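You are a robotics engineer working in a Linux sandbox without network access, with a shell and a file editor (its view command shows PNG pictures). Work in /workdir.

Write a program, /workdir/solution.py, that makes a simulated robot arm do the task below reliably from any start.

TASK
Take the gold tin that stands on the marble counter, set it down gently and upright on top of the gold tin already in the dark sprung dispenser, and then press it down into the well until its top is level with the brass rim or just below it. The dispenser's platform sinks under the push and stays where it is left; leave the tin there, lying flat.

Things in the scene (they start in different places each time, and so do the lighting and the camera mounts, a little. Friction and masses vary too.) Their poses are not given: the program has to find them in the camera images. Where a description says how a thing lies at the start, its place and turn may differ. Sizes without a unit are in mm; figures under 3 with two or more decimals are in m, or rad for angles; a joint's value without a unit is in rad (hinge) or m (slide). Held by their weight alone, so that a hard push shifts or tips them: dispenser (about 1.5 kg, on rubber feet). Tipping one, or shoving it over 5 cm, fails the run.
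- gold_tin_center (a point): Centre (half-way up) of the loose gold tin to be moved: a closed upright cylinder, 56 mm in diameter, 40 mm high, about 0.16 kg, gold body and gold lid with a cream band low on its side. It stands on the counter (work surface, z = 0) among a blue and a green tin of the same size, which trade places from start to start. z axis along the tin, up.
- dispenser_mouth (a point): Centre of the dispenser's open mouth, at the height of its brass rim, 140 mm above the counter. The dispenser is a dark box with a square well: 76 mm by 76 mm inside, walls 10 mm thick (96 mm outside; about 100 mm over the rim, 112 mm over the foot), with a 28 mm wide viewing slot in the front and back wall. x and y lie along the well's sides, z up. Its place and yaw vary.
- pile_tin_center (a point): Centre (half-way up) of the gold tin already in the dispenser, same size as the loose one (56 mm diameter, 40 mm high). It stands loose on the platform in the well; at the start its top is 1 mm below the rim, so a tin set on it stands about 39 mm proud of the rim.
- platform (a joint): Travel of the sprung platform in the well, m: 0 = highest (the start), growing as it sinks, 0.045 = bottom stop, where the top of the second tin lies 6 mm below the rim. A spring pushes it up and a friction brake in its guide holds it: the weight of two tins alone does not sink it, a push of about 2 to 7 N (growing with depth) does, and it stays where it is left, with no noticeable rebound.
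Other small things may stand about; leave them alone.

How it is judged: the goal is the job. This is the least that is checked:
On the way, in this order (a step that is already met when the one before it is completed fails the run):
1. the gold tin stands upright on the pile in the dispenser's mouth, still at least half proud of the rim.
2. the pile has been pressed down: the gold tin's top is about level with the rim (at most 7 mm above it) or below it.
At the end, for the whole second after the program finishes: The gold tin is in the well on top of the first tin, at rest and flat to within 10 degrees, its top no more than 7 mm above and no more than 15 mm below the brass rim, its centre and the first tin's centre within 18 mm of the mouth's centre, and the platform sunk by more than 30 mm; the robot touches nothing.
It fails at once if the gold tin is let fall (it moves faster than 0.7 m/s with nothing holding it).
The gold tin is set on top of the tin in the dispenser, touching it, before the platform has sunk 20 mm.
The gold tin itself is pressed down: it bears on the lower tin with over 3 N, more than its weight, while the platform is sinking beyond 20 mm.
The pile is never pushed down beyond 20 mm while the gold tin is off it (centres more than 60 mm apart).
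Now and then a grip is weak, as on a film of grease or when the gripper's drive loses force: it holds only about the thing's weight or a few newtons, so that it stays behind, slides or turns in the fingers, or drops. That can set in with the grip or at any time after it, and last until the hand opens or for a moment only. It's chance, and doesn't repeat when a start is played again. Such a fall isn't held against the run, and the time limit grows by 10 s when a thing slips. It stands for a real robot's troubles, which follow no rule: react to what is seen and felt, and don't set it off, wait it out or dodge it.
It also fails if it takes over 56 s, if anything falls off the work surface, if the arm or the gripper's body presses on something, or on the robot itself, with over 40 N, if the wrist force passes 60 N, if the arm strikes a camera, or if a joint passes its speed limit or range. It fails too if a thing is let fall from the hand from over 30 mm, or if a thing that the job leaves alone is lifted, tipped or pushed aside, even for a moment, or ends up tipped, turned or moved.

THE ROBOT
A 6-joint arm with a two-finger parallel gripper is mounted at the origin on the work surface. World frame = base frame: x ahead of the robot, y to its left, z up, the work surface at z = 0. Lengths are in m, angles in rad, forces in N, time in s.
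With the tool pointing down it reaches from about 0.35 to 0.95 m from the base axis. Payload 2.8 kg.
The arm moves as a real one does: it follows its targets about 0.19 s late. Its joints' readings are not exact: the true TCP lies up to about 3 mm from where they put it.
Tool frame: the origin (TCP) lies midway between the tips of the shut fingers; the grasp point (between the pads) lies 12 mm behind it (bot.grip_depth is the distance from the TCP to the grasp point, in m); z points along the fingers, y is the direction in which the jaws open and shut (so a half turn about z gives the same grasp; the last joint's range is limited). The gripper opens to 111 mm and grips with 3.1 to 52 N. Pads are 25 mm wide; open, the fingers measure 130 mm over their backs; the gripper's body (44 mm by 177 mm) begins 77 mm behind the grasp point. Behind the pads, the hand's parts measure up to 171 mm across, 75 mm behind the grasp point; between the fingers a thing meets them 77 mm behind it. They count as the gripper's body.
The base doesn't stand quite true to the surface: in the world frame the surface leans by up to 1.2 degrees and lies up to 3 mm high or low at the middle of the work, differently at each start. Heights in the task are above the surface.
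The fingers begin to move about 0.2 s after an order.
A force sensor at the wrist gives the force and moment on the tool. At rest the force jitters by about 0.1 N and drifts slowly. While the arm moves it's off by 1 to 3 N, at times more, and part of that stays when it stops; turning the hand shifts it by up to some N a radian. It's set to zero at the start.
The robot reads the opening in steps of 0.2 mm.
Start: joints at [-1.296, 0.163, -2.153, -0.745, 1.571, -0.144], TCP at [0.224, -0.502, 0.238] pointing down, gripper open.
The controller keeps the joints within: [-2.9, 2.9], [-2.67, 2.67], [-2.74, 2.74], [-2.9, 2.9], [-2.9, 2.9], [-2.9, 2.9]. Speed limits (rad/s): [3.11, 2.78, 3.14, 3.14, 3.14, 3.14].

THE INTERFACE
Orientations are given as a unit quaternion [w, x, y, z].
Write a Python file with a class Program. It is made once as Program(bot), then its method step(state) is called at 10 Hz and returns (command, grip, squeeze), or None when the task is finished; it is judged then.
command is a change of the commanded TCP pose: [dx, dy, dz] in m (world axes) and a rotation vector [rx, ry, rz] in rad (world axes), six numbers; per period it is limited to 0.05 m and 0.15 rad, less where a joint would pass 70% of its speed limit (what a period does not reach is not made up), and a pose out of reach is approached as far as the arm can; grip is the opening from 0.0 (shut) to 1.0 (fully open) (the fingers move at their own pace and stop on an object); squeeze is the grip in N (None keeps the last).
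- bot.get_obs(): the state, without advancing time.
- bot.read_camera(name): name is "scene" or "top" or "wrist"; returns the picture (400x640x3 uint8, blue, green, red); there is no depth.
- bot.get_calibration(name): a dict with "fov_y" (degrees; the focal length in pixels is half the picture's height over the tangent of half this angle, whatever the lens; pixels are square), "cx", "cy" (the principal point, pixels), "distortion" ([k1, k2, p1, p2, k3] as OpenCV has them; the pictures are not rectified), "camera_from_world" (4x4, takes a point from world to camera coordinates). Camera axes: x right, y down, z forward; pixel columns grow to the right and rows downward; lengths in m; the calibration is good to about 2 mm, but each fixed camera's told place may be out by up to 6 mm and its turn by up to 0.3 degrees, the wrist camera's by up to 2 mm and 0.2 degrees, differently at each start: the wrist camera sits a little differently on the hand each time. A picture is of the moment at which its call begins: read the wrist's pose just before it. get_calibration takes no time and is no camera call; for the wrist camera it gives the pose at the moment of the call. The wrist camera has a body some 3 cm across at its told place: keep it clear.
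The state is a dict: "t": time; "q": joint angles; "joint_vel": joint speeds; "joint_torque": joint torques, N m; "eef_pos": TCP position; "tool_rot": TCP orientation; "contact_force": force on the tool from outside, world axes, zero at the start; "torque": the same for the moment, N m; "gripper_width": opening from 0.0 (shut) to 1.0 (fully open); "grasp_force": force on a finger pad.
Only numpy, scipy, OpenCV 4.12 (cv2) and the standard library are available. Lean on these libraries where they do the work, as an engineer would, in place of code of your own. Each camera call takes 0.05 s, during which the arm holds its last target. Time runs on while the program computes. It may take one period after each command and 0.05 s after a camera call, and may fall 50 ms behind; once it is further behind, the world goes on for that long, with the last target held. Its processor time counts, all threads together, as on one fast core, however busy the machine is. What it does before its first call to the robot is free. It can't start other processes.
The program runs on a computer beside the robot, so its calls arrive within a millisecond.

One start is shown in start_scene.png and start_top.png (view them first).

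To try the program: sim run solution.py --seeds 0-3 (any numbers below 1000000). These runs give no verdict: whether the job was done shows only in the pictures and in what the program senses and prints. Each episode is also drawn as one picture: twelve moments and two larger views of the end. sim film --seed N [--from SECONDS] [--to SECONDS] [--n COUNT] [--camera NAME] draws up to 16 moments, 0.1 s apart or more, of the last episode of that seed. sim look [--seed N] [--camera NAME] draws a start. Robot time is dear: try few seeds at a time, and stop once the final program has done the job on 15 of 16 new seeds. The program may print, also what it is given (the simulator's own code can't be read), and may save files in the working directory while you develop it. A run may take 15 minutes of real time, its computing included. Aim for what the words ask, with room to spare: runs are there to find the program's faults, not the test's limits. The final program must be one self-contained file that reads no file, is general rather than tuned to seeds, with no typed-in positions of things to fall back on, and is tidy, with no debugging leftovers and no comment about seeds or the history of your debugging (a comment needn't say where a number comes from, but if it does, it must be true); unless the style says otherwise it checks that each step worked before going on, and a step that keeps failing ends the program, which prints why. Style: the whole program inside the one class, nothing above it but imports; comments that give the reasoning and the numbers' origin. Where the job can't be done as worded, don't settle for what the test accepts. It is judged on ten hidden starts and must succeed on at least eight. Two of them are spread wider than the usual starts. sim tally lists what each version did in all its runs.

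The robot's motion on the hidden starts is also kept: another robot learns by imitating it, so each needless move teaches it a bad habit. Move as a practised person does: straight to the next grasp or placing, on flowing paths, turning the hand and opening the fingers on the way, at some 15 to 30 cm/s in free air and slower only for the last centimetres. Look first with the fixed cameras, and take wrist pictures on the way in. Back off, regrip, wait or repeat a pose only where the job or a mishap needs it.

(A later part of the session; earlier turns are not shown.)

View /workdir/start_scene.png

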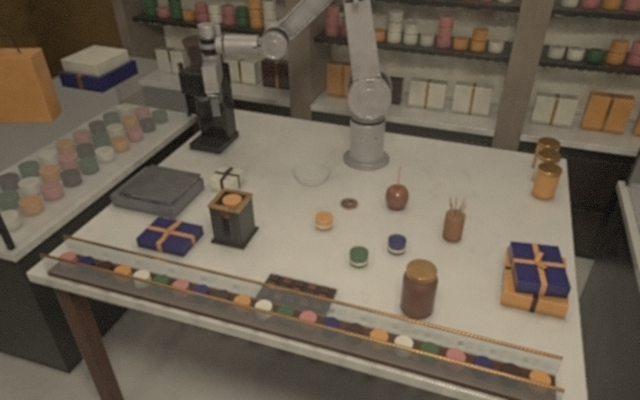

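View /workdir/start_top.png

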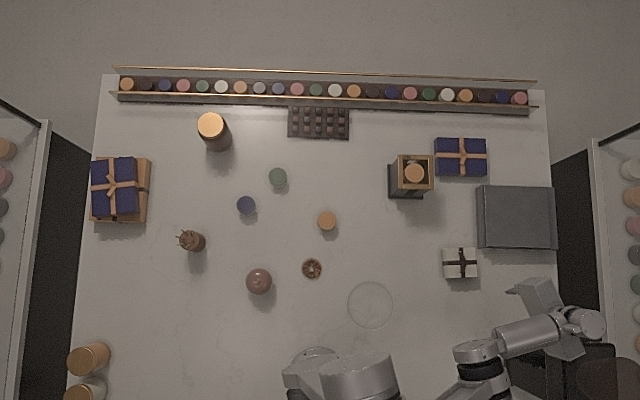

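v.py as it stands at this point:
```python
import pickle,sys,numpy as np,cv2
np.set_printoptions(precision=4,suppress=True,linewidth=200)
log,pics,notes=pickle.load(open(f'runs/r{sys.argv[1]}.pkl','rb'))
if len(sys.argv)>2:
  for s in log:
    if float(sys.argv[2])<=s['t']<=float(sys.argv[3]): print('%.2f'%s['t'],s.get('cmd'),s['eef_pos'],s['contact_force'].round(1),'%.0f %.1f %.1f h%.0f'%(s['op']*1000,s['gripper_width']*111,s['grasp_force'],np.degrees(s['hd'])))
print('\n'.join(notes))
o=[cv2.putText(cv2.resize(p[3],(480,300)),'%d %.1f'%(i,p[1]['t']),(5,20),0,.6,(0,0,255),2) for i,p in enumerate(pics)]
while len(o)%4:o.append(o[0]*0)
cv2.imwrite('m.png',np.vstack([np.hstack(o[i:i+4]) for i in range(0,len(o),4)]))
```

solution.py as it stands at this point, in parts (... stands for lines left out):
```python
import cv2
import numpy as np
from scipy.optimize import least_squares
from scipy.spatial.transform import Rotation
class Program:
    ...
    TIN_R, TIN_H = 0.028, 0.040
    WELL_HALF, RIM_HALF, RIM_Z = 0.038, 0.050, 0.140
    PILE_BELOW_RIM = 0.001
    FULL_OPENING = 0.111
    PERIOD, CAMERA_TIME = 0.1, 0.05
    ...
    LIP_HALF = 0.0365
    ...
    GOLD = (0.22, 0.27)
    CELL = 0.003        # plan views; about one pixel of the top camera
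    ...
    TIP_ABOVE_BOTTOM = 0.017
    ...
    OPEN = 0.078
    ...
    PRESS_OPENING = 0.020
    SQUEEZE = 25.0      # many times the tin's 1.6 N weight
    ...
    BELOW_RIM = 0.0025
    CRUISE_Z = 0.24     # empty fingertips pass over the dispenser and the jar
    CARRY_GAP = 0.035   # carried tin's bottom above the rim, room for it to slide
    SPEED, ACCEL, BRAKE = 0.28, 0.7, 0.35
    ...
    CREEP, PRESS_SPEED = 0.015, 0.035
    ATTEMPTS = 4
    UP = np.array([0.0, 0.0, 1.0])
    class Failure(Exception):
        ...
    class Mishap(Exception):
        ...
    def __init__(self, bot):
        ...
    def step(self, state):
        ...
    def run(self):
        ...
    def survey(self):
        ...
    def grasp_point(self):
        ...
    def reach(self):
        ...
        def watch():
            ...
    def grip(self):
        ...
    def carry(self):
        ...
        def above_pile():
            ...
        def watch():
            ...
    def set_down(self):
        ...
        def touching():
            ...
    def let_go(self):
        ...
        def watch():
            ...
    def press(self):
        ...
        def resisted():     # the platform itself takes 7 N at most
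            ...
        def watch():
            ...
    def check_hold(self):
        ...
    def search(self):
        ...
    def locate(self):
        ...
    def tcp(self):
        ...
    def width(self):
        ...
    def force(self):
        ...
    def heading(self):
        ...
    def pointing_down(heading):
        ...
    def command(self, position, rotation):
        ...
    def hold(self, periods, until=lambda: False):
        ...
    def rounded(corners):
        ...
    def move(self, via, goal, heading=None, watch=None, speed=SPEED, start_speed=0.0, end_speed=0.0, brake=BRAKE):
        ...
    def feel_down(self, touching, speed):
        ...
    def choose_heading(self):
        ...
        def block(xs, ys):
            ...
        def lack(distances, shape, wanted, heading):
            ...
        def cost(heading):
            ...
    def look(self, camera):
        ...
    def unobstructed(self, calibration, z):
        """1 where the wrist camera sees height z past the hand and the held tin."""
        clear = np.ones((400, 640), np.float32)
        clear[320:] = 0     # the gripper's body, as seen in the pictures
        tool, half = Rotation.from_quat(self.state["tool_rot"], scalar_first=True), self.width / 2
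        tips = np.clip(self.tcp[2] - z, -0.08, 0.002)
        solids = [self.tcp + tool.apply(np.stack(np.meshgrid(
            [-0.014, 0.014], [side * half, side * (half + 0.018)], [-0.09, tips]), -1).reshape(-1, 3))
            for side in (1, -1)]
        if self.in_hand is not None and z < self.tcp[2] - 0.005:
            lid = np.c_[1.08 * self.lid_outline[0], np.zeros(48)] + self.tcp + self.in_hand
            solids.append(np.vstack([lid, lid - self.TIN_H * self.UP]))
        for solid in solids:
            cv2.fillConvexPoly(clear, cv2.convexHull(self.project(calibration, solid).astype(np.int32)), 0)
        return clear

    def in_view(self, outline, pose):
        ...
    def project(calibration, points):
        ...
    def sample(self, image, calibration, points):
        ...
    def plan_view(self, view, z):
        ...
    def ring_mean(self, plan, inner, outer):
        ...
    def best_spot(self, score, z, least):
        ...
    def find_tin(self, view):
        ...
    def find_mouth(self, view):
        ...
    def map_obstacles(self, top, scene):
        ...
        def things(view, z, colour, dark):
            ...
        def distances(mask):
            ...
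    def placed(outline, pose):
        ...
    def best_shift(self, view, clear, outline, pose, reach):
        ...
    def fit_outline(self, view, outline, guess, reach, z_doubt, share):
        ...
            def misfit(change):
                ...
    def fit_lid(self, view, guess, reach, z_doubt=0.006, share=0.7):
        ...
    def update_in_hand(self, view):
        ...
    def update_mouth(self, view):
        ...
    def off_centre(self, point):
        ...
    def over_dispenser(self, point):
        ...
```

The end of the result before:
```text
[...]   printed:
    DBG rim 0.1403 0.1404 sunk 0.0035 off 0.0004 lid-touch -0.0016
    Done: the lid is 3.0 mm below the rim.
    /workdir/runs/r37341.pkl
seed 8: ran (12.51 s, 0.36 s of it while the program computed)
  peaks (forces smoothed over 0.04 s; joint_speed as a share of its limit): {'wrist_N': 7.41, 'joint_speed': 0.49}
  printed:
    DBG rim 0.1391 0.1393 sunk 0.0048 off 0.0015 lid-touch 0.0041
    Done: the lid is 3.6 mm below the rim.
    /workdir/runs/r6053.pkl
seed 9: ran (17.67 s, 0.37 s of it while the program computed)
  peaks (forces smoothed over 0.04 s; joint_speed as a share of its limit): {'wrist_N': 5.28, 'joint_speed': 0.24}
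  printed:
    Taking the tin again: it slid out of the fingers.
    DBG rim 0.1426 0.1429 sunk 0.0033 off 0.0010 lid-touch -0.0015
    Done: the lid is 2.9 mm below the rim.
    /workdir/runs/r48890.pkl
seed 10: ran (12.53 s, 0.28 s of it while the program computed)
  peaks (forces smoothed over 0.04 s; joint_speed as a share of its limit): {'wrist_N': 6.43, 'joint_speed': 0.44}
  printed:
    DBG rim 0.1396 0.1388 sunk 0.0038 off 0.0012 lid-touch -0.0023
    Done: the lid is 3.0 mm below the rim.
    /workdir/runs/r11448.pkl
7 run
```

```bash
cd /workdir; python3 v.py 48890 4.5 9; cp m.png m3.png; python3 v.py 41618; cp m.png m2.png;  python3 v.py 37744
```

View /workdir/m.png

View /workdir/m3.png

```text
4.53 [0.5964 0.3591 0.0289] [0.5988 0.3588 0.0853] [-0.2 -0.3  1.7] 78 78.0 0.0 h-61
4.63 [0.5964 0.3591 0.0211] [0.5978 0.3594 0.0629] [-0.3  1.  -0.2] 78 78.0 0.0 h-61
4.73 [0.5964 0.3591 0.0168] [0.5962 0.359  0.045 ] [ 0.4 -1.6 -1.6] 78 78.0 0.0 h-61
4.83 [0.5964 0.3591 0.0159] [0.5951 0.3586 0.0325] [ 0.2 -0.2 -0.4] 78 78.0 0.0 h-61
4.93 [0.5964 0.3591 0.0159] [0.5939 0.358  0.0231] [-0.9  0.2 -0.3] 78 78.0 0.0 h-61
5.03 [0.5964 0.3591 0.0159] [0.5948 0.3582 0.0188] [ 0.3 -0.7 -0.7] 0 78.0 0.0 h-61
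5.13 [0.5964 0.3591 0.0159] [0.5957 0.3586 0.0177] [-0.5  0.   0. ] 0 78.0 0.0 h-61
5.23 [0.5964 0.3591 0.0159] [0.5963 0.3589 0.0178] [ 0.  -0.  -0.3] 0 78.0 0.0 h-61
5.33 [0.5964 0.3591 0.0159] [0.5965 0.359  0.0177] [-0.2 -0.2 -0.1] 0 70.3 0.0 h-61
5.43 [0.5964 0.3591 0.0159] [0.5966 0.3589 0.0173] [0.7 0.6 0.3] 0 58.6 0.1 h-61
5.53 [0.5964 0.3591 0.0194] [0.5968 0.3589 0.0172] [-0.8 -0.6  3.2] 0 55.5 25.0 h-61
5.63 [0.5964 0.3591 0.0299] [0.5968 0.359  0.0172] [-1.1 -0.6  4.1] 0 55.5 25.0 h-61
5.73 [0.5964 0.3591 0.0474] [0.5968 0.359  0.0171] [-0.1 -0.4  0.2] 0 55.9 6.6 h-61
5.83 [0.5964 0.3591 0.0719] [0.5964 0.3587 0.0197] [ 0.  -0.2 -2.3] 0 55.9 6.2 h-61
5.93 [0.5962 0.3549 0.1175] [0.5973 0.3591 0.0327] [-0.8 -0.1 -0.7] 0 55.3 6.1 h-61
6.08 [0.5962 0.3549 0.1175] [0.6007 0.3607 0.0658] [ 1.6 -0.  -0.8] 78 19.0 0.0 h-61
6.18 [0.5962 0.3549 0.1175] [0.5992 0.36   0.0893] [-0.5  0.8 -2.3] 78 2.7 0.0 h-61
6.28 [0.5962 0.3549 0.1175] [0.6003 0.3605 0.1141] [-0.  -0.2  1.7] 78 0.4 0.0 h-61
6.38 [0.5962 0.3549 0.1175] [0.5993 0.3601 0.1219] [-0.2 -0.1 -0.2] 78 8.0 0.0 h-61
6.48 [0.5962 0.3549 0.1175] [0.5962 0.3586 0.1191] [ 0.7 -0.  -0.7] 78 19.9 0.0 h-61
6.58 [0.5962 0.3549 0.1175] [0.5958 0.357  0.118 ] [-0.1  0.4 -0.6] 78 32.1 0.0 h-61
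6.68 [0.5962 0.3549 0.1175] [0.596  0.3557 0.1176] [-0.   0.3 -0.5] 78 44.4 0.0 h-61
6.78 [0.5962 0.3549 0.1175] [0.5962 0.3549 0.1173] [ 0.1 -0.1 -0.6] 78 56.6 0.0 h-61
6.88 [0.5962 0.3549 0.1175] [0.5962 0.3546 0.1172] [-0.1 -0.1 -0.2] 78 69.0 0.0 h-61
7.16 [0.5961 0.3555 0.1089] [0.5961 0.3543 0.1171] [-0.1 -0.2 -0.3] 78 78.0 0.0 h-61
7.42 [0.5961 0.3561 0.0949] [0.5961 0.3543 0.117 ] [ 0.  -0.4 -0.2] 78 78.0 0.0 h-61
7.52 [0.596  0.3569 0.0747] [0.5959 0.3542 0.1163] [-0.8 -0.8 -0.6] 78 78.0 0.0 h-61
7.62 [0.596  0.3577 0.056 ] [0.5981 0.3552 0.1108] [-1.   0.5  1.3] 78 78.0 0.0 h-61
7.72 [0.5959 0.3583 0.0407] [0.5981 0.3552 0.0935] [-0.   0.   0.6] 78 78.0 0.0 h-61
7.82 [0.5959 0.3588 0.029 ] [0.5973 0.3548 0.0728] [ 1.   0.8 -1.8] 78 78.0 0.0 h-61
7.92 [0.5959 0.3591 0.0208] [0.5964 0.3544 0.054 ] [-0.3 -0.3 -1.5] 78 78.0 0.0 h-61
8.02 [0.5959 0.3593 0.0161] [0.5952 0.3539 0.0384] [ 0.6 -0.2 -1.2] 78 78.0 0.0 h-61
8.12 [0.5959 0.3594 0.0148] [0.5941 0.3534 0.0264] [-0.6  0.2 -0.2] 78 78.0 0.0 h-61
8.22 [0.5959 0.3594 0.0148] [0.5946 0.3537 0.0191] [ 1.2 -0.5 -0.8] 78 78.0 0.0 h-61
8.32 [0.5959 0.3594 0.0148] [0.5955 0.3556 0.0163] [-0.1 -0.3  0.1] 0 78.0 0.0 h-61
8.42 [0.5959 0.3594 0.0148] [0.5958 0.3573 0.0159] [-0.4  0.  -0.7] 0 78.0 0.0 h-61
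8.52 [0.5959 0.3594 0.0148] [0.5961 0.3583 0.0163] [-0.4 -0.3  0.2] 0 78.0 0.0 h-61
8.62 [0.5959 0.3594 0.0148] [0.5962 0.3588 0.0164] [-0.4  0.2 -0.3] 0 70.3 0.0 h-61
8.72 [0.5959 0.3594 0.0148] [0.5962 0.3589 0.016 ] [ 0.1  0.4 -0.1] 0 58.6 0.0 h-61
8.82 [0.5959 0.3594 0.0183] [0.5963 0.359  0.016 ] [-0.8 -0.5  2.9] 0 55.5 25.0 h-61
8.92 [0.5959 0.3594 0.0288] [0.5963 0.359  0.0159] [-0.7 -0.6  3. ] 0 55.5 25.0 h-61
1.58 rim guess [ 0.509  -0.18    0.14    0.2618] -> [ 0.4959 -0.1856  0.1425  0.2772] [67 93] tcp [ 0.3289 -0.2684  0.2421]
3.73 lid guess [0.603 0.366 0.04  0.   ] -> [0.5965 0.3565 0.0423 0.    ] [45 48] tcp [0.5668 0.2837 0.2401]
4.28 lid guess [0.5965 0.3565 0.0423 0.    ] -> [ 0.5964  0.3591  0.0389 -0.    ] [48 48] tcp [0.5966 0.3553 0.1395]
5.93 lid guess [0.5971 0.3594 0.0544 0.    ] -> [0.5946 0.3592 0.0381 0.    ] [41 41] tcp [0.5973 0.3591 0.0327]
6.88 lid guess [ 0.4959 -0.1856  0.1815  0.    ] -> None [41 41] tcp [0.5962 0.3546 0.1172]
6.88 lid guess [0.597 0.354 0.04  0.   ] -> [ 0.596   0.3592  0.0385 -0.    ] [48 48] tcp [0.5962 0.3546 0.1172]
7.16 lid guess [ 0.4959 -0.1856  0.1815  0.    ] -> None [48 48] tcp [0.5961 0.3543 0.1171]
7.16 lid guess [0.597 0.357 0.04  0.   ] -> [0.596  0.359  0.0386 0.    ] [48 48] tcp [0.5961 0.3543 0.1171]
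7.27 lid guess [0.596  0.359  0.0386 0.    ] -> [0.5959 0.3594 0.0378 0.    ] [48 48] tcp [0.5961 0.3543 0.117 ]
9.22 lid guess [0.5965 0.3597 0.0533 0.    ] -> [ 0.5942  0.3598  0.0512 -0.    ] [29 29] tcp [0.5967 0.3592 0.0315]
11.37 lid guess [ 0.5157 -0.0938  0.2231  0.    ] -> [ 0.5155 -0.0936  0.2228 -0.    ] [27 27] tcp [ 0.5182 -0.0944  0.2035]
11.37 rim guess [ 0.4959 -0.1856  0.1425  0.2772] -> [ 0.4994 -0.1844  0.1426  0.2681] [82 96] tcp [ 0.5182 -0.0944  0.2035]
11.72 rim guess [ 0.4994 -0.1844  0.1426  0.2681] -> [ 0.4986 -0.1835  0.1429  0.2668] [42 57] tcp [ 0.5055 -0.1609  0.195 ]
13.47 lid guess [ 0.4986 -0.1835  0.1764  0.    ] -> [ 0.4997 -0.184   0.1767  0.    ] [33 48] tcp [ 0.5015 -0.1847  0.185 ]
16.32 lid guess [ 0.4997 -0.184   0.1397  0.    ] -> [ 0.496  -0.183   0.1396  0.    ] [25 28] tcp [ 0.4988 -0.1833  0.1835]
1.81 rim guess [ 0.554  -0.111   0.14   -0.4363] -> [ 0.5519 -0.1166  0.1409 -0.4168] [57 89] tcp [ 0.3674 -0.1933  0.2426]
3.36 lid guess [0.57  0.261 0.04  0.   ] -> [ 0.5747  0.257   0.0433 -0.    ] [44 48] tcp [0.5397 0.2    0.2297]
3.81 lid guess [0.5747 0.257  0.0433 0.    ] -> [0.5751 0.259  0.0408 0.    ] [48 48] tcp [0.5706 0.254  0.1399]
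5.46 lid guess [0.5759 0.2593 0.0565 0.    ] -> [ 0.5746  0.2594  0.055  -0.    ] [23 27] tcp [0.576  0.2591 0.0348]
6.91 lid guess [ 0.5613 -0.0101  0.2211  0.    ] -> [ 0.5611 -0.0099  0.2205 -0.    ] [25 28] tcp [ 0.5627 -0.0104  0.2009]
6.91 rim guess [ 0.5519 -0.1166  0.1409 -0.4168] -> [ 0.5552 -0.1125  0.142  -0.4179] [77 84] tcp [ 0.5627 -0.0104  0.2009]
7.26 rim guess [ 0.5552 -0.1125  0.142  -0.4179] -> [ 0.555  -0.1146  0.1425 -0.4208] [58 66] tcp [ 0.5586 -0.0827  0.1973]
9.11 lid guess [ 0.555  -0.1146  0.176   0.    ] -> None [16 48] tcp [ 0.5566 -0.1155  0.1844]
10.56 lid guess [ 0.555  -0.1146  0.1783  0.    ] -> [ 0.5559 -0.117   0.1785 -0.    ] [33 48] tcp [ 0.5566 -0.1154  0.2163]
10.71 lid guess [ 0.555  -0.1146  0.1783  0.    ] -> [ 0.5562 -0.1169  0.1778  0.    ] [30 48] tcp [ 0.5566 -0.1154  0.2163]
10.76 lid guess [ 0.5562 -0.1169  0.1778  0.    ] -> [ 0.5556 -0.1162  0.1765 -0.    ] [35 48] tcp [ 0.5566 -0.1153  0.2163]
10.91 rim guess [ 0.555  -0.1146  0.1425 -0.4208] -> [ 0.5551 -0.1151  0.1436 -0.4266] [61 90] tcp [ 0.5566 -0.1154  0.2163]
12.76 rim guess [ 0.5551 -0.1151  0.1436 -0.4266] -> [ 0.556  -0.114   0.1422 -0.4261] [34 41] tcp [ 0.556  -0.1166  0.1544]
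15.16 lid guess [ 0.556  -0.114   0.1725  0.    ] -> None [16 41] tcp [ 0.5565 -0.1145  0.1819]
16.71 lid guess [ 0.556  -0.114   0.1747  0.    ] -> [ 0.5578 -0.1169  0.1752 -0.    ] [34 48] tcp [ 0.5565 -0.1146  0.2129]
16.86 lid guess [ 0.556  -0.114   0.1747  0.    ] -> [ 0.5575 -0.1168  0.1752  0.    ] [35 48] tcp [ 0.5564 -0.1147  0.2129]
16.91 lid guess [ 0.5575 -0.1168  0.1752  0.    ] -> None [33 48] tcp [ 0.5565 -0.1146  0.2129]
17.06 lid guess [ 0.556  -0.114   0.1747  0.    ] -> [ 0.5574 -0.1169  0.1752 -0.    ] [35 48] tcp [ 0.5565 -0.1147  0.2129]
17.21 lid guess [ 0.556  -0.114   0.1747  0.    ] -> [ 0.5574 -0.1166  0.1745 -0.    ] [33 48] tcp [ 0.5565 -0.1147  0.2129]
17.26 lid guess [ 0.5574 -0.1166  0.1745  0.    ] -> [ 0.5576 -0.117   0.176  -0.    ] [35 48] tcp [ 0.5565 -0.1147  0.2129]
17.41 rim guess [ 0.556  -0.114   0.1422 -0.4261] -> [ 0.5562 -0.1143  0.1429 -0.4251] [68 91] tcp [ 0.5565 -0.1147  0.2129]
18.66 rim guess [ 0.5562 -0.1143  0.1429 -0.4251] -> [ 0.5565 -0.1142  0.1419 -0.422 ] [28 36] tcp [ 0.5581 -0.1174  0.1542]
20.96 lid guess [ 0.5565 -0.1142  0.1705  0.    ] -> [ 0.5569 -0.1165  0.1706  0.    ] [23 41] tcp [ 0.5571 -0.1147  0.1799]
23.61 lid guess [ 0.5569 -0.1165  0.141   0.    ] -> [ 0.5526 -0.115   0.1411  0.    ] [27 28] tcp [ 0.5548 -0.1139  0.1849]
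3.38 lid guess [0.39  0.201 0.04  0.   ] -> [0.3896 0.1923 0.0459 0.    ] [48 48] tcp [0.3707 0.1264 0.2317]
3.93 lid guess [0.3896 0.1923 0.0459 0.    ] -> [ 0.3896  0.1945  0.0447 -0.    ] [48 48] tcp [0.3929 0.1918 0.1276]
5.58 lid guess [0.3912 0.195  0.0603 0.    ] -> [ 0.3892  0.1952  0.0581 -0.    ] [28 28] tcp [0.3913 0.1946 0.0385]
7.13 lid guess [ 0.5203 -0.0772  0.2208  0.    ] -> [ 0.52   -0.0766  0.2196 -0.    ] [28 28] tcp [ 0.5225 -0.0778  0.2012]
7.13 rim guess [ 0.565  -0.185   0.14   -0.1745] -> [ 0.565  -0.1901  0.1367 -0.219 ] [55 60] tcp [ 0.5225 -0.0778  0.2012]
7.48 rim guess [ 0.565  -0.1901  0.1367 -0.219 ] -> [ 0.5658 -0.1916  0.1354 -0.2183] [60 71] tcp [ 0.5566 -0.1538  0.1936]
9.33 lid guess [ 0.5658 -0.1916  0.1689  0.    ] -> None [14 44] tcp [ 0.5682 -0.193   0.1756]
10.78 lid guess [ 0.5658 -0.1916  0.1712  0.    ] -> [ 0.567  -0.1937  0.1711  0.    ] [28 48] tcp [ 0.5683 -0.193   0.2075]
10.93 lid guess [ 0.5658 -0.1916  0.1712  0.    ] -> [ 0.5669 -0.1935  0.1717 -0.    ] [30 48] tcp [ 0.5682 -0.193   0.2074]
10.98 lid guess [ 0.5669 -0.1935  0.1717  0.    ] -> None [28 48] tcp [ 0.5682 -0.193   0.2074]
11.13 lid guess [ 0.5658 -0.1916  0.1712  0.    ] -> [ 0.5672 -0.1935  0.171  -0.    ] [28 48] tcp [ 0.5683 -0.193   0.2075]
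11.28 lid guess [ 0.5658 -0.1916  0.1712  0.    ] -> [ 0.5669 -0.1936  0.1711 -0.    ] [30 48] tcp [ 0.5683 -0.193   0.2075]
11.33 lid guess [ 0.5669 -0.1936  0.1711  0.    ] -> None [28 48] tcp [ 0.5683 -0.193   0.2075]
11.48 lid guess [ 0.5658 -0.1916  0.1712  0.    ] -> [ 0.5669 -0.1937  0.1717  0.    ] [29 48] tcp [ 0.5683 -0.193   0.2075]
11.63 lid guess [ 0.5658 -0.1916  0.1712  0.    ] -> [ 0.5674 -0.1941  0.1713  0.    ] [28 48] tcp [ 0.5684 -0.1928  0.2075]
11.68 lid guess [ 0.5674 -0.1941  0.1713  0.    ] -> None [29 48] tcp [ 0.5684 -0.1928  0.2075]
```

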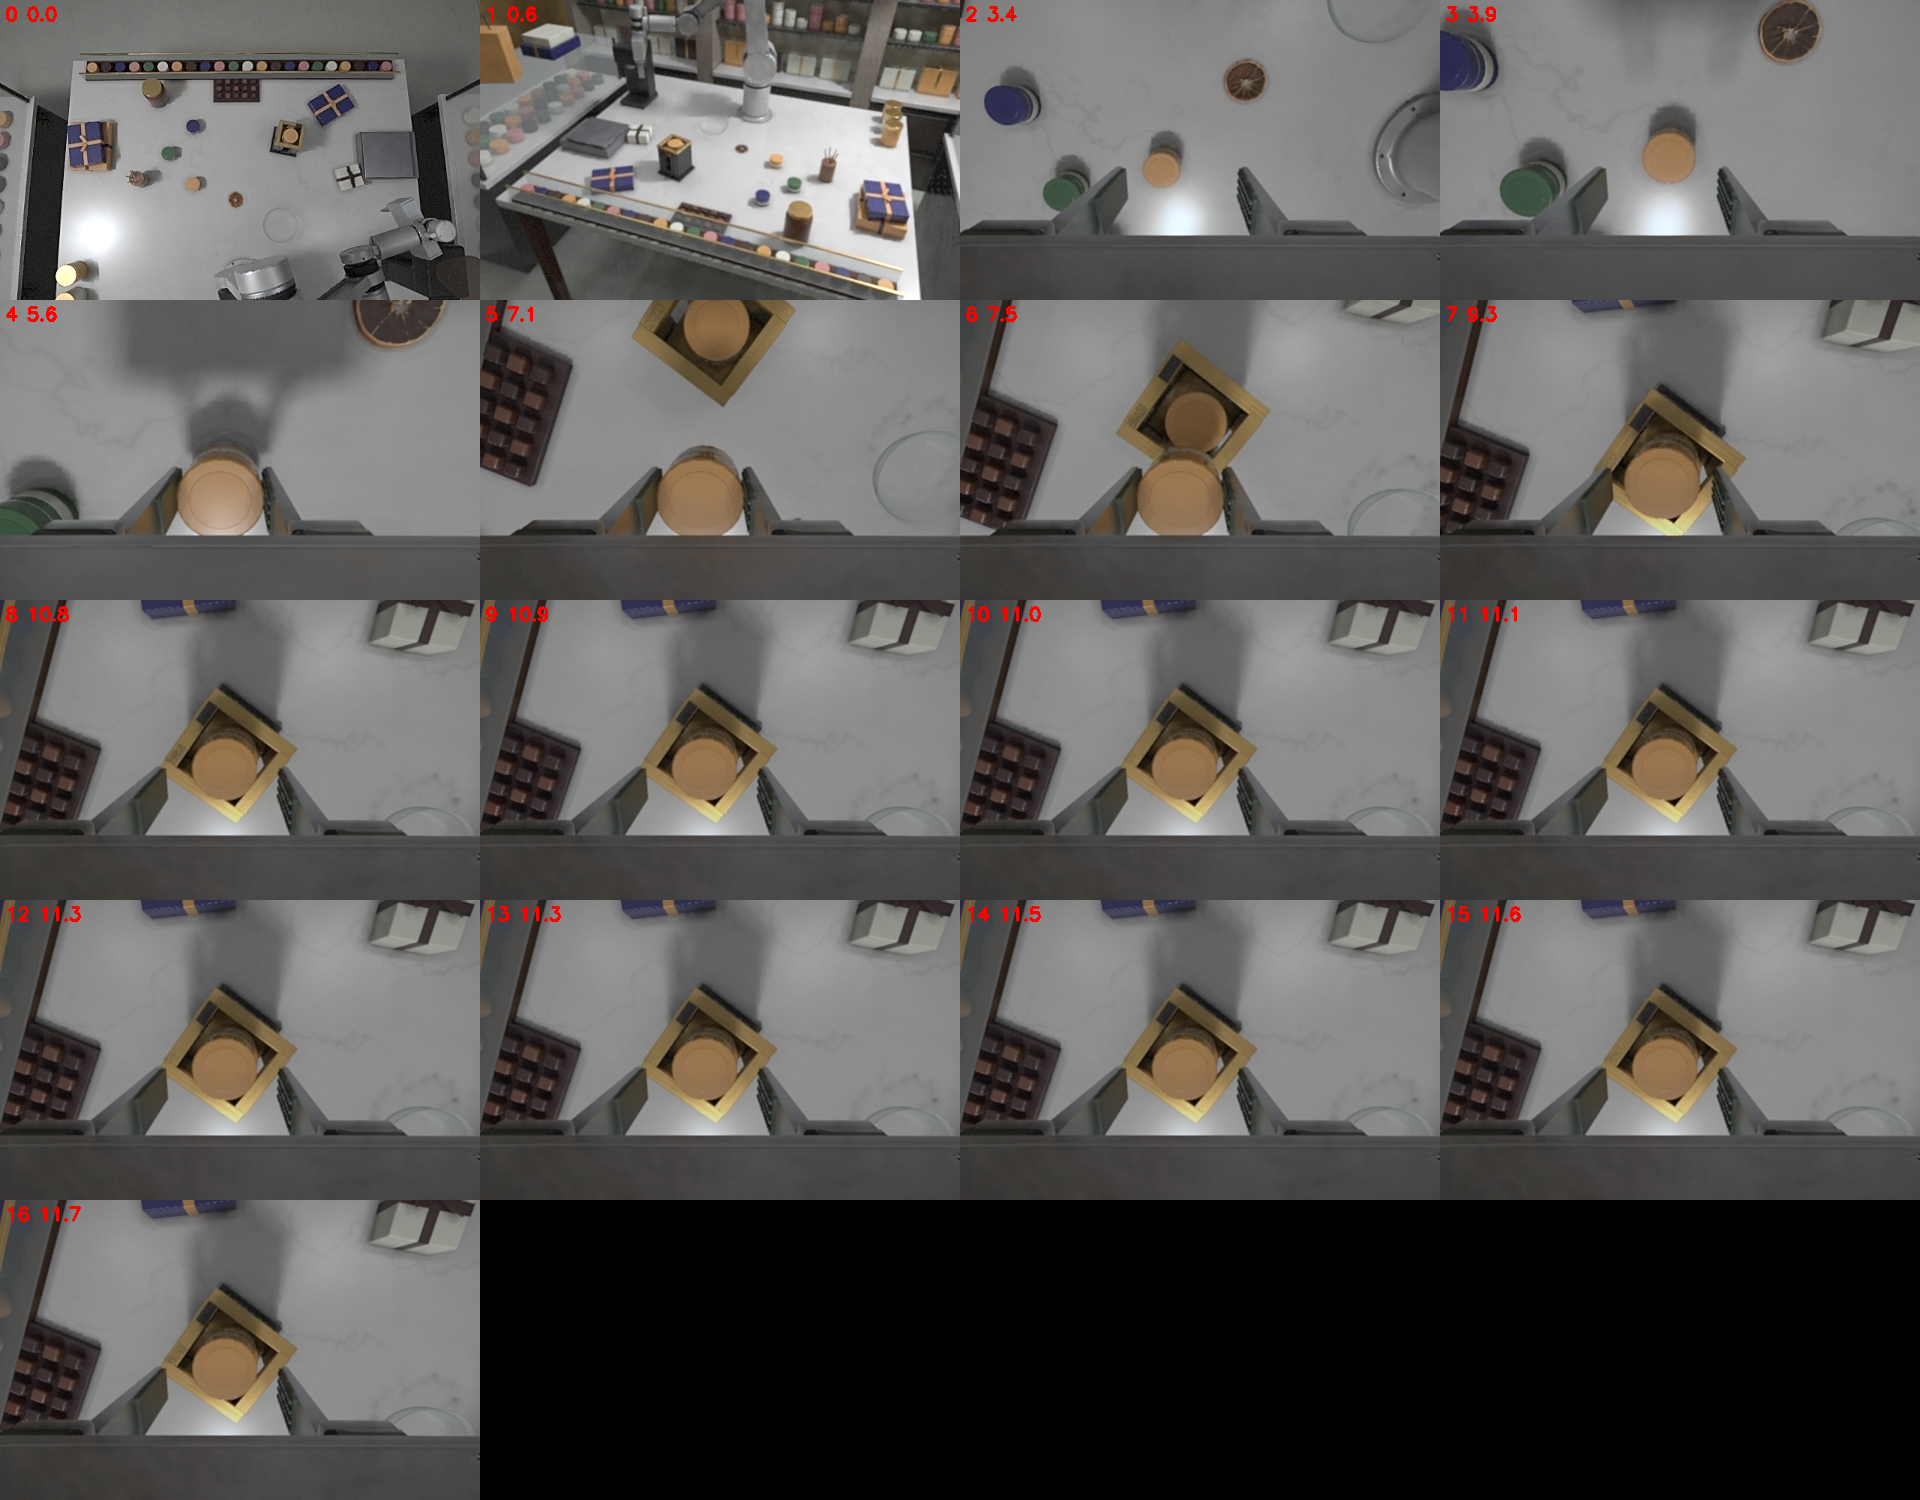

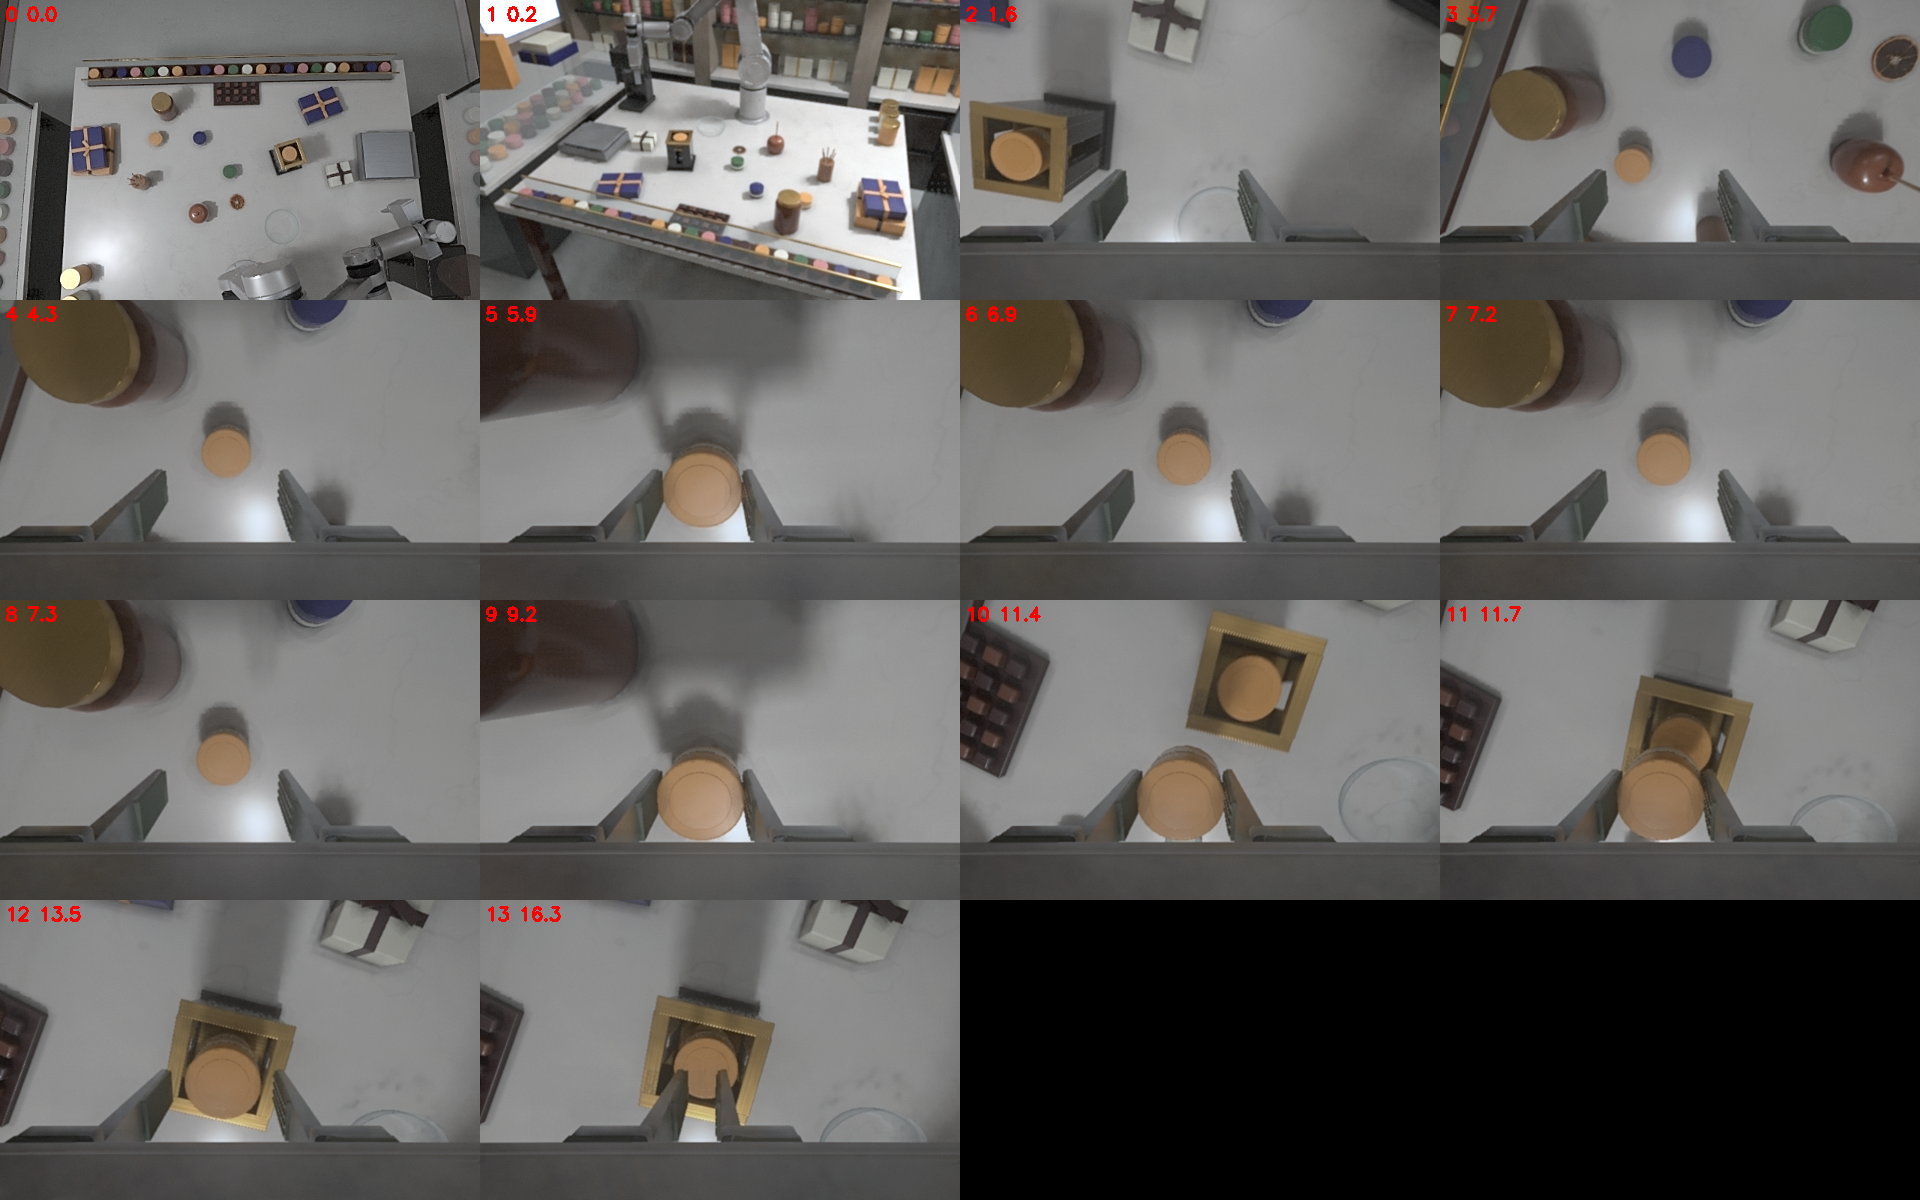

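```bash
cd /workdir; cat > ft.py <<'E'
import pickle,sys,re,glob,numpy as np,cv2
from solution import *
np.set_printoptions(precision=1,suppress=True,linewidth=200)
class Bot:
    def get_calibration(s,n):return s.p[2]
    def read_camera(s,n):return s.p[3]
    def get_obs(s):return s.p[1]
b=Bot();P=Program(b);o=[]
for f in sorted(glob.glob('runs/*.pkl')):
    log,pics,notes=pickle.load(open(f,'rb'))
    w=[(round(s['t'],1),round(s['grasp_force'],1)) for s in log if s['op']==0 and 54<s['gripper_width']*111<56.5 and s['grasp_force']<20]
    print(f,w)
    for k,n in enumerate(notes):
        t=float(n.split()[0]);kind=n.split()[1];g=np.array(re.search(r'\[(.*?)\]',n).group(1).split(),float)
        b.p=min(pics,key=lambda p:abs(p[1]['t']-t));P.in_hand=b.p[4]
        if kind=='rim' or (f[6:]in('41618.pkl','37744.pkl') and t>10.6) or (f[6:]=='48890.pkl' and 6<t<8):continue
        v=P.look('wrist');B,G,R=cv2.split(v['image']);r=[]
        pile=g[2]>.12 and P.in_hand is None
        for F in (R-B,3*((R-G)-.5*(G-B)),4*((R-G)-.7*(G-B)),2*(R-G)):
            v['gold']=F;P.dbg=(0,0);x=P.fit_outline(v,P.lid_outline,g,.014,.001 if pile else .006,0)
            r.append('%-22s %d/%d'%((x[:3]-g[:3])*1000 if x is not None else None,*P.dbg))
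        print('  %5.1f %s'%(t,'pile' if pile else 'hand' if P.in_hand is not None else 'tab '),' | '.join(r))
        if pile and g[2]>.16:o.append(np.vstack([b.p[3][140:330,210:400],cv2.cvtColor(np.clip(3*((R-G)-.5*(G-B))*300+40,0,255).astype(np.uint8),8)[140:330,210:400]]))
cv2.imwrite('m.png',np.hstack(o[:10]))
E
sed -i 's/clear\[320:\] = 0/clear[312:] = 0/' solution.py; python3 ft.py
```

View /workdir/m.png

```text
runs/r0.pkl []
    4.0 tab  [10.9 -1.9 -4.6]       48/48 | [11.4 -3.9  0.8]       42/48 | [11.7 -4.4  3. ]       34/48 | [11.1 -2.4 -3. ]       47/48
    4.4 tab  [-1.   0.4 -3.9]       48/48 | [-0.4 -0.9  0.6]       43/48 | [-0.2 -1.4  2. ]       43/48 | [-0.8 -0.  -2.6]       48/48
    5.9 hand [-0.5 -1.2  2.5]       22/22 | [ 1.7 -5.5  4.4]       23/27 | [ 1.6 -5.5  4.3]       22/26 | [ 1.9 -5.   6. ]       22/27
    8.0 hand [ 0.  -0.1  0.3]       23/23 | [ 3.  -4.4  4.5]       25/28 | [ 2.7 -4.   2.2]       23/28 | [ 0.2 -0.2  0.5]       20/23
    8.7 hand [ 2.7 -4.8  4.8]       23/30 | [ 2.8 -4.7  5.1]       25/28 | [ 2.3 -4.4  3.7]       25/28 | [ 2.7 -4.4  4.6]       27/30
    9.7 pile [-0.1 -0.6 -0.3]       26/36 | [ 0.3 -0.6 -0.1]       27/36 | [ 0.2 -0.8 -0. ]       25/36 | [ 0.1 -0.6 -0.3]       27/36
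   13.8 pile [-5.4  6.1  0. ]       23/26 | [-4.9  6.   0.2]       18/28 | [ 5.4 -9.2  0.2]       25/36 | [-5.1  6.   0.2]       18/26
runs/r1.pkl []
    2.7 tab  [  4.2 -13.7   1.7]    47/48 | [  3.7 -15.3   5.1]    42/48 | [  3.5 -16.1   6.9]    33/48 | [  3.9 -14.9   4.2]    45/48
    3.3 tab  [ 0.1  1.5 -0.6]       48/48 | [0.5 0.7 0.9]          45/48 | [0.5 0.4 1.8]          44/48 | [ 0.2  1.2 -0.1]       48/48
    4.9 hand [ 0.1  0.3 -0.2]       22/23 | [ 0.8 -4.2  4.6]       23/25 | [ 0.6 -4.2  4.8]       23/25 | [0.2 0.1 0.1]          22/23
    5.8 hand [-0.3  0.2 -0.3]       22/22 | [-0.3 -0.2  0.5]       19/21 | [ 0.6 -4.5  5. ]       19/24 | [-0.3  0.1 -0.2]       22/22
    8.1 pile [1.5 0.5 0.4]          27/42 | [ 0.8 -0.6  0.5]       26/40 | [ 1.5 -0.4  0.4]       26/42 | [ 1.5 -0.2  0.3]       31/41
   11.1 pile [-2.4  6.4  0.2]       25/25 | [-1.8  6.1  0.1]       20/26 | [-1.6  5.3  0.1]       16/27 | [-2.2  6.   0.2]       25/26
runs/r11448.pkl []
    2.8 tab  [-1.7 -4.8  5.4]       45/48 | [-1.7 -4.6  6.8]       37/48 | [-1.7 -4.2  6.4]       37/48 | [-1.6 -4.9  6.2]       42/48
    3.3 tab  [ 0.4  2.7 -2.1]       48/48 | [0.3 2.3 0.1]          46/48 | [0.1 2.  1.2]          46/48 | [ 0.4  2.6 -1.4]       47/48
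    5.0 hand [-0.2  0.7 -1.3]       23/23 | [-0.2  0.6 -0.8]       23/23 | [ 0.4 -3.9  4. ]       19/25 | [-0.3  0.7 -1.5]       22/23
    6.2 hand [-0.4  0.4 -0.8]       23/23 | [-0.4  0.1 -0.3]       21/22 | [-0.  -0.7  1. ]       16/22 | [-0.3  0.1 -0.3]       23/23
    8.4 pile [ 1.2 -0.8  0.2]       31/48 | [ 0.5 -0.2  0.5]       40/48 | [ 0.5 -0.3  0.5]       38/48 | [ 0.9 -0.8  0.5]       37/48
   11.2 pile [-4.5  1.1  0.2]       26/28 | [-3.7  1.1  0.1]       23/28 | [-4.   1.3  0.1]       21/28 | [-4.3  1.4  0. ]       26/28
runs/r18213.pkl []
    3.0 tab  [ 1.7 -3.6  5.8]       43/48 | [ 1.8 -4.9  9.4]       43/48 | [ 1.8 -4.6  9.1]       35/48 | [ 1.6 -4.3  7.7]       43/48
    3.6 tab  [0.  1.2 0.1]          48/48 | [0.  0.8 1.1]          47/48 | [0.  0.1 2.6]          37/48 | [0.  1.1 0.3]          48/48
    5.1 hand [-1.8 -0.1 -1.3]       23/23 | [-1.  -4.6  3.9]       24/26 | [-1.2 -5.3  4.4]       21/25 | [-1.3 -5.2  3.8]       25/30
    6.3 hand [-0.3 -0.1 -0.4]       17/23 | [ 1.  -4.7  4.8]       17/24 | [ 0.8 -4.5  4.3]       17/24 | [-0.1 -0.4  0. ]       16/23
    8.5 pile [ 0.9 -0.3  0.2]       26/41 | [ 0.4 -0.2  0.5]       31/41 | [0.6 0.2 0.4]          32/42 | [ 0.6 -0.3  0.5]       29/41
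   11.4 pile [-3.5  1.8  0.1]       24/29 | [-3.2  1.4  0.3]       22/29 | [-3.4  1.6  0.2]       21/29 | [-3.2  1.5  0.2]       24/28
runs/r2.pkl []
    3.6 tab  [-5.5 -4.6  6.8]       42/48 | [-6.  -4.9  6.6]       30/48 | [-5.6 -3.6  4.5]       31/48 | [-6.1 -6.3  9.2]       42/48
    4.2 tab  [ 0.9  4.1 -5.6]       48/48 | [ 0.8  3.2 -2.6]       40/48 | [0.5 2.  0.5]          38/48 | [ 0.8  3.9 -4.8]       47/48
    5.8 hand [-1.8  0.9 -1.5]       25/25 | [-2.3 -2.   2.1]       18/24 | [-3.  -4.   4.4]       22/26 | [-1.7  0.7 -1.2]       25/25
    7.8 hand [-0.3  0.   0.6]       23/23 | [-0.4 -0.5  1. ]       22/23 | [-0.4 -2.1  2.3]       16/22 | [-0.3 -0.2  0.8]       23/23
    9.8 pile [ 1.2 -0.4 -0. ]       26/42 | [ 1.  -0.6  0.3]       35/41 | [ 1.1 -0.6  0.3]       31/41 | [ 1.4 -0.3  0. ]       33/43
   12.8 pile [-3.7  1.4  0.1]       23/28 | [-3.3  1.6  0.1]       26/29 | [-3.3  2.1  0. ]       22/28 | [-3.4  1.7  0.1]       26/28
runs/r3.pkl []
    2.9 tab  [-9.4 -6.4  3.9]       45/48 | [-9.3 -7.2  5.9]       36/48 | [-9.3 -7.6  5.9]       28/48 | [-9.5 -6.7  5. ]       44/48
    3.3 tab  [ 0.3  2.1 -4.4]       48/48 | [ 0.7  0.8 -0.8]       45/48 | [ 1.4 -0.3  2.8]       42/48 | [ 0.5  1.7 -3.3]       48/48
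    5.0 hand [-1.8  0.5 -1.8]       22/23 | [-0.5 -4.4  3.9]       20/25 | [-1.1 -3.9  3.8]       20/25 | [-1.8  0.4 -1.5]       23/23
    5.8 hand [-0.4  0.4 -0.6]       22/23 | [ 0.8 -4.1  4.5]       21/24 | [ 0.7 -4.   4.4]       21/24 | [-0.4  0.2 -0.3]       21/23
    8.2 pile [ 1.6 -0.9  0.2]       25/41 | [ 1.3 -0.5  0.5]       28/42 | [ 1.6 -0.7  0.6]       25/42 | [ 1.5 -0.   0.4]       28/41
   11.2 pile [-4.5  3.8  0.2]       20/29 | [-4.   2.8  0.2]       25/30 | [ 4.9 -6.1 -0.2]       21/36 | [-4.6  3.3  0.1]       21/29
runs/r37341.pkl []
    3.0 tab  [-0.1 -2.5  5.5]       48/48 | [ 0.2 -3.5  7.6]       42/48 | [ 0.  -3.3  7.7]       35/48 | [ 0.1 -3.4  7.4]       47/48
    3.6 tab  [0.5 0.7 0.8]          48/48 | [0.8 0.1 2.3]          44/48 | [ 0.8 -0.1  4.8]       35/48 | [0.6 0.8 0.3]          48/48
    5.2 hand [-0.5  0.4 -1.5]       22/23 | [ 0.6 -4.6  4.7]       22/26 | [ 0.6 -4.6  4.7]       22/26 | [-0.5  0.3 -1.4]       22/23
    6.3 hand [-0.1  0.1 -0.2]       23/23 | [ 0.4 -2.1  2.7]       15/22 | [ 0.6 -2.9  4.1]       15/23 | [-0.1  0.2 -0.3]       21/22
    8.6 pile [ 0.3 -0.6  0.3]       27/42 | [ 0.9 -0.5  0.6]       32/41 | [ 0.9 -0.6  0.7]       31/42 | [ 0.4 -0.5  0.7]       34/42
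   11.4 pile [-3.3  1.3  0.2]       25/28 | [-3.5  0.9  0.2]       23/27 | [-2.8  1.2  0.2]       20/29 | [-3.5  1.4  0.2]       25/28
runs/r37744.pkl []
    3.4 tab  [-0.5 -8.6  5.9]       47/48 | [-0.4 -7.9  4.8]       38/48 | [ 0.3 -7.9  5.2]       38/48 | [-0.3 -8.1  4.8]       43/48
    3.9 tab  [ 0.   2.2 -1.3]       48/48 | [0.3 1.6 1. ]          44/48 | [0.2 1.4 1.8]          43/48 | [-0.1  2.  -0.6]       47/48
    5.6 hand [-2.1  0.1 -2.2]       24/24 | [-2.2 -0.1 -1.6]       21/24 | [-1.8 -3.9  2.1]       27/30 | [-2.   0.  -2.1]       24/24
    7.1 hand [-0.3  0.7 -1.2]       24/24 | [-0.3  0.4 -1.3]       22/23 | [-0.9 -4.4  3.1]       20/28 | [-0.3  0.6 -1.3]       23/23
    9.3 pile [-8.1  7.3  0. ]       19/43 | [ 0.7 -0.4  0.1]       38/48 | [ 0.7 -0.3 -0.1]       35/48 | [ 0.9 -0.2  0.3]       36/48
runs/r41618.pkl []
    3.4 tab  [ 4.7 -4.2  3.7]       44/48 | [ 4.9 -4.4  5.2]       41/48 | [ 4.5 -4.6  6.5]       35/48 | [ 4.9 -4.1  4. ]       43/48
    3.8 tab  [ 0.5  2.  -2.4]       48/48 | [ 0.1  1.6 -0.4]       45/48 | [-0.1  1.4  0.1]       40/48 | [ 0.4  1.9 -2. ]       47/48
    5.5 hand [-1.4 -3.9  1.9]       24/30 | [-0.5 -4.6  4. ]       20/25 | [-0.5 -4.9  4.8]       19/25 | [-0.5 -4.3  3.5]       18/24
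    6.9 hand [-0.2 -0.4  0.1]       22/24 | [ 0.  -3.2  3.6]       15/24 | [ 1.4 -3.9  2.9]       16/23 | [-0.7 -1.7  2.5]       18/23
    9.1 pile [-4.8  8.1  0.1]       16/48 | [ 0.9 -0.8  0.6]       36/48 | [ 0.7 -0.7  0.5]       36/48 | [ 0.6 -1.8  0.3]       33/48
   10.6 pile [ 0.9 -2.1 -0.1]       31/48 | [ 0.8 -1.6  0.3]       35/48 | [ 1.  -1.8  0.4]       32/48 | [ 0.9 -1.4  0.2]       41/48
runs/r48890.pkl [(5.7, 6.6), (5.8, 6.2), (5.9, 6.1)]
    3.7 tab  [-6.6 -9.6  3. ]       45/48 | [-6.1 -9.4  3. ]       35/48 | [-6.2 -9.   2.8]       33/48 | [ -6.5 -10.1   3.7]    43/48
    4.3 tab  [-0.2  3.  -4.4]       48/48 | [ 0.3  2.3 -1.7]       46/48 | [ 0.6  2.1 -1.3]       41/48 | [ 0.1  2.5 -2.9]       48/48
    5.9 hand [ -2.4  -0.2 -16.3]    41/41 | [-2.  -5.2 -8.1]       36/36 | [-2.  -5.8 -7.1]       33/36 | [ -2.6  -0.  -16.5]    41/41
    9.2 hand [-2.3  0.2 -2.4]       25/25 | [-2.4  0.3 -2.5]       22/25 | [-1.5 -3.6  1.5]       19/25 | [-2.3  0.2 -2.2]       24/24
   11.4 hand [-0.2  0.3 -0.5]       23/23 | [-0.2 -3.1  4.6]       18/24 | [ 1.1 -4.5  4.8]       19/28 | [-0.1 -0.  -0.1]       23/24
   13.5 pile [ 1.  -0.4  0.3]       34/48 | [0.3 0.1 0.2]          41/48 | [-0.6 -0.5  0.1]       34/48 | [0.6 0.1 0.4]          40/48
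   16.3 pile [-3.6  0.8  0.1]       26/28 | [-4.5  1.6  0.1]       23/27 | [-4.2  2.2  0. ]       22/26 | [-3.6  0.9  0.1]       25/27
runs/r6053.pkl []
    2.6 tab  [-2.4 -1.8  2.5]       41/48 | [-2.1 -5.2  9.4]       35/48 | [-1.8 -5.7 10.6]       32/48 | [-2.2 -2.7  4.6]       40/48
    3.1 tab  [ 0.1  1.4 -0.9]       48/48 | [-0.1  0.2  2.3]       45/48 | [-0.  -0.9  5.3]       39/48 | [ 0.   1.2 -0.3]       46/48
    4.8 hand [-1.  -0.1 -0.6]       20/23 | [ 0.3 -4.   3.8]       18/24 | [ 0.3 -4.5  4.3]       22/24 | [-0.8 -2.2  1.9]       15/23
    6.0 hand [-0.9 -2.3  3.3]       17/25 | [ 0.9 -4.1  4.7]       20/24 | [ 1.  -4.   4.6]       20/23 | [-0.7 -2.6  3.3]       16/24
    8.0 pile [1.2 0.9 0.2]          32/48 | [2.2 0.7 0.3]          36/48 | [ 2.6 -0.2  0.3]       40/48 | [1.3 0.8 0.2]          34/48
   11.0 pile [-1.7  1.7  0.2]       22/29 | [-1.7  1.3  0.2]       27/29 | [-1.8  1.   0. ]       22/29 | [-1.5  1.9  0.2]       25/29
```

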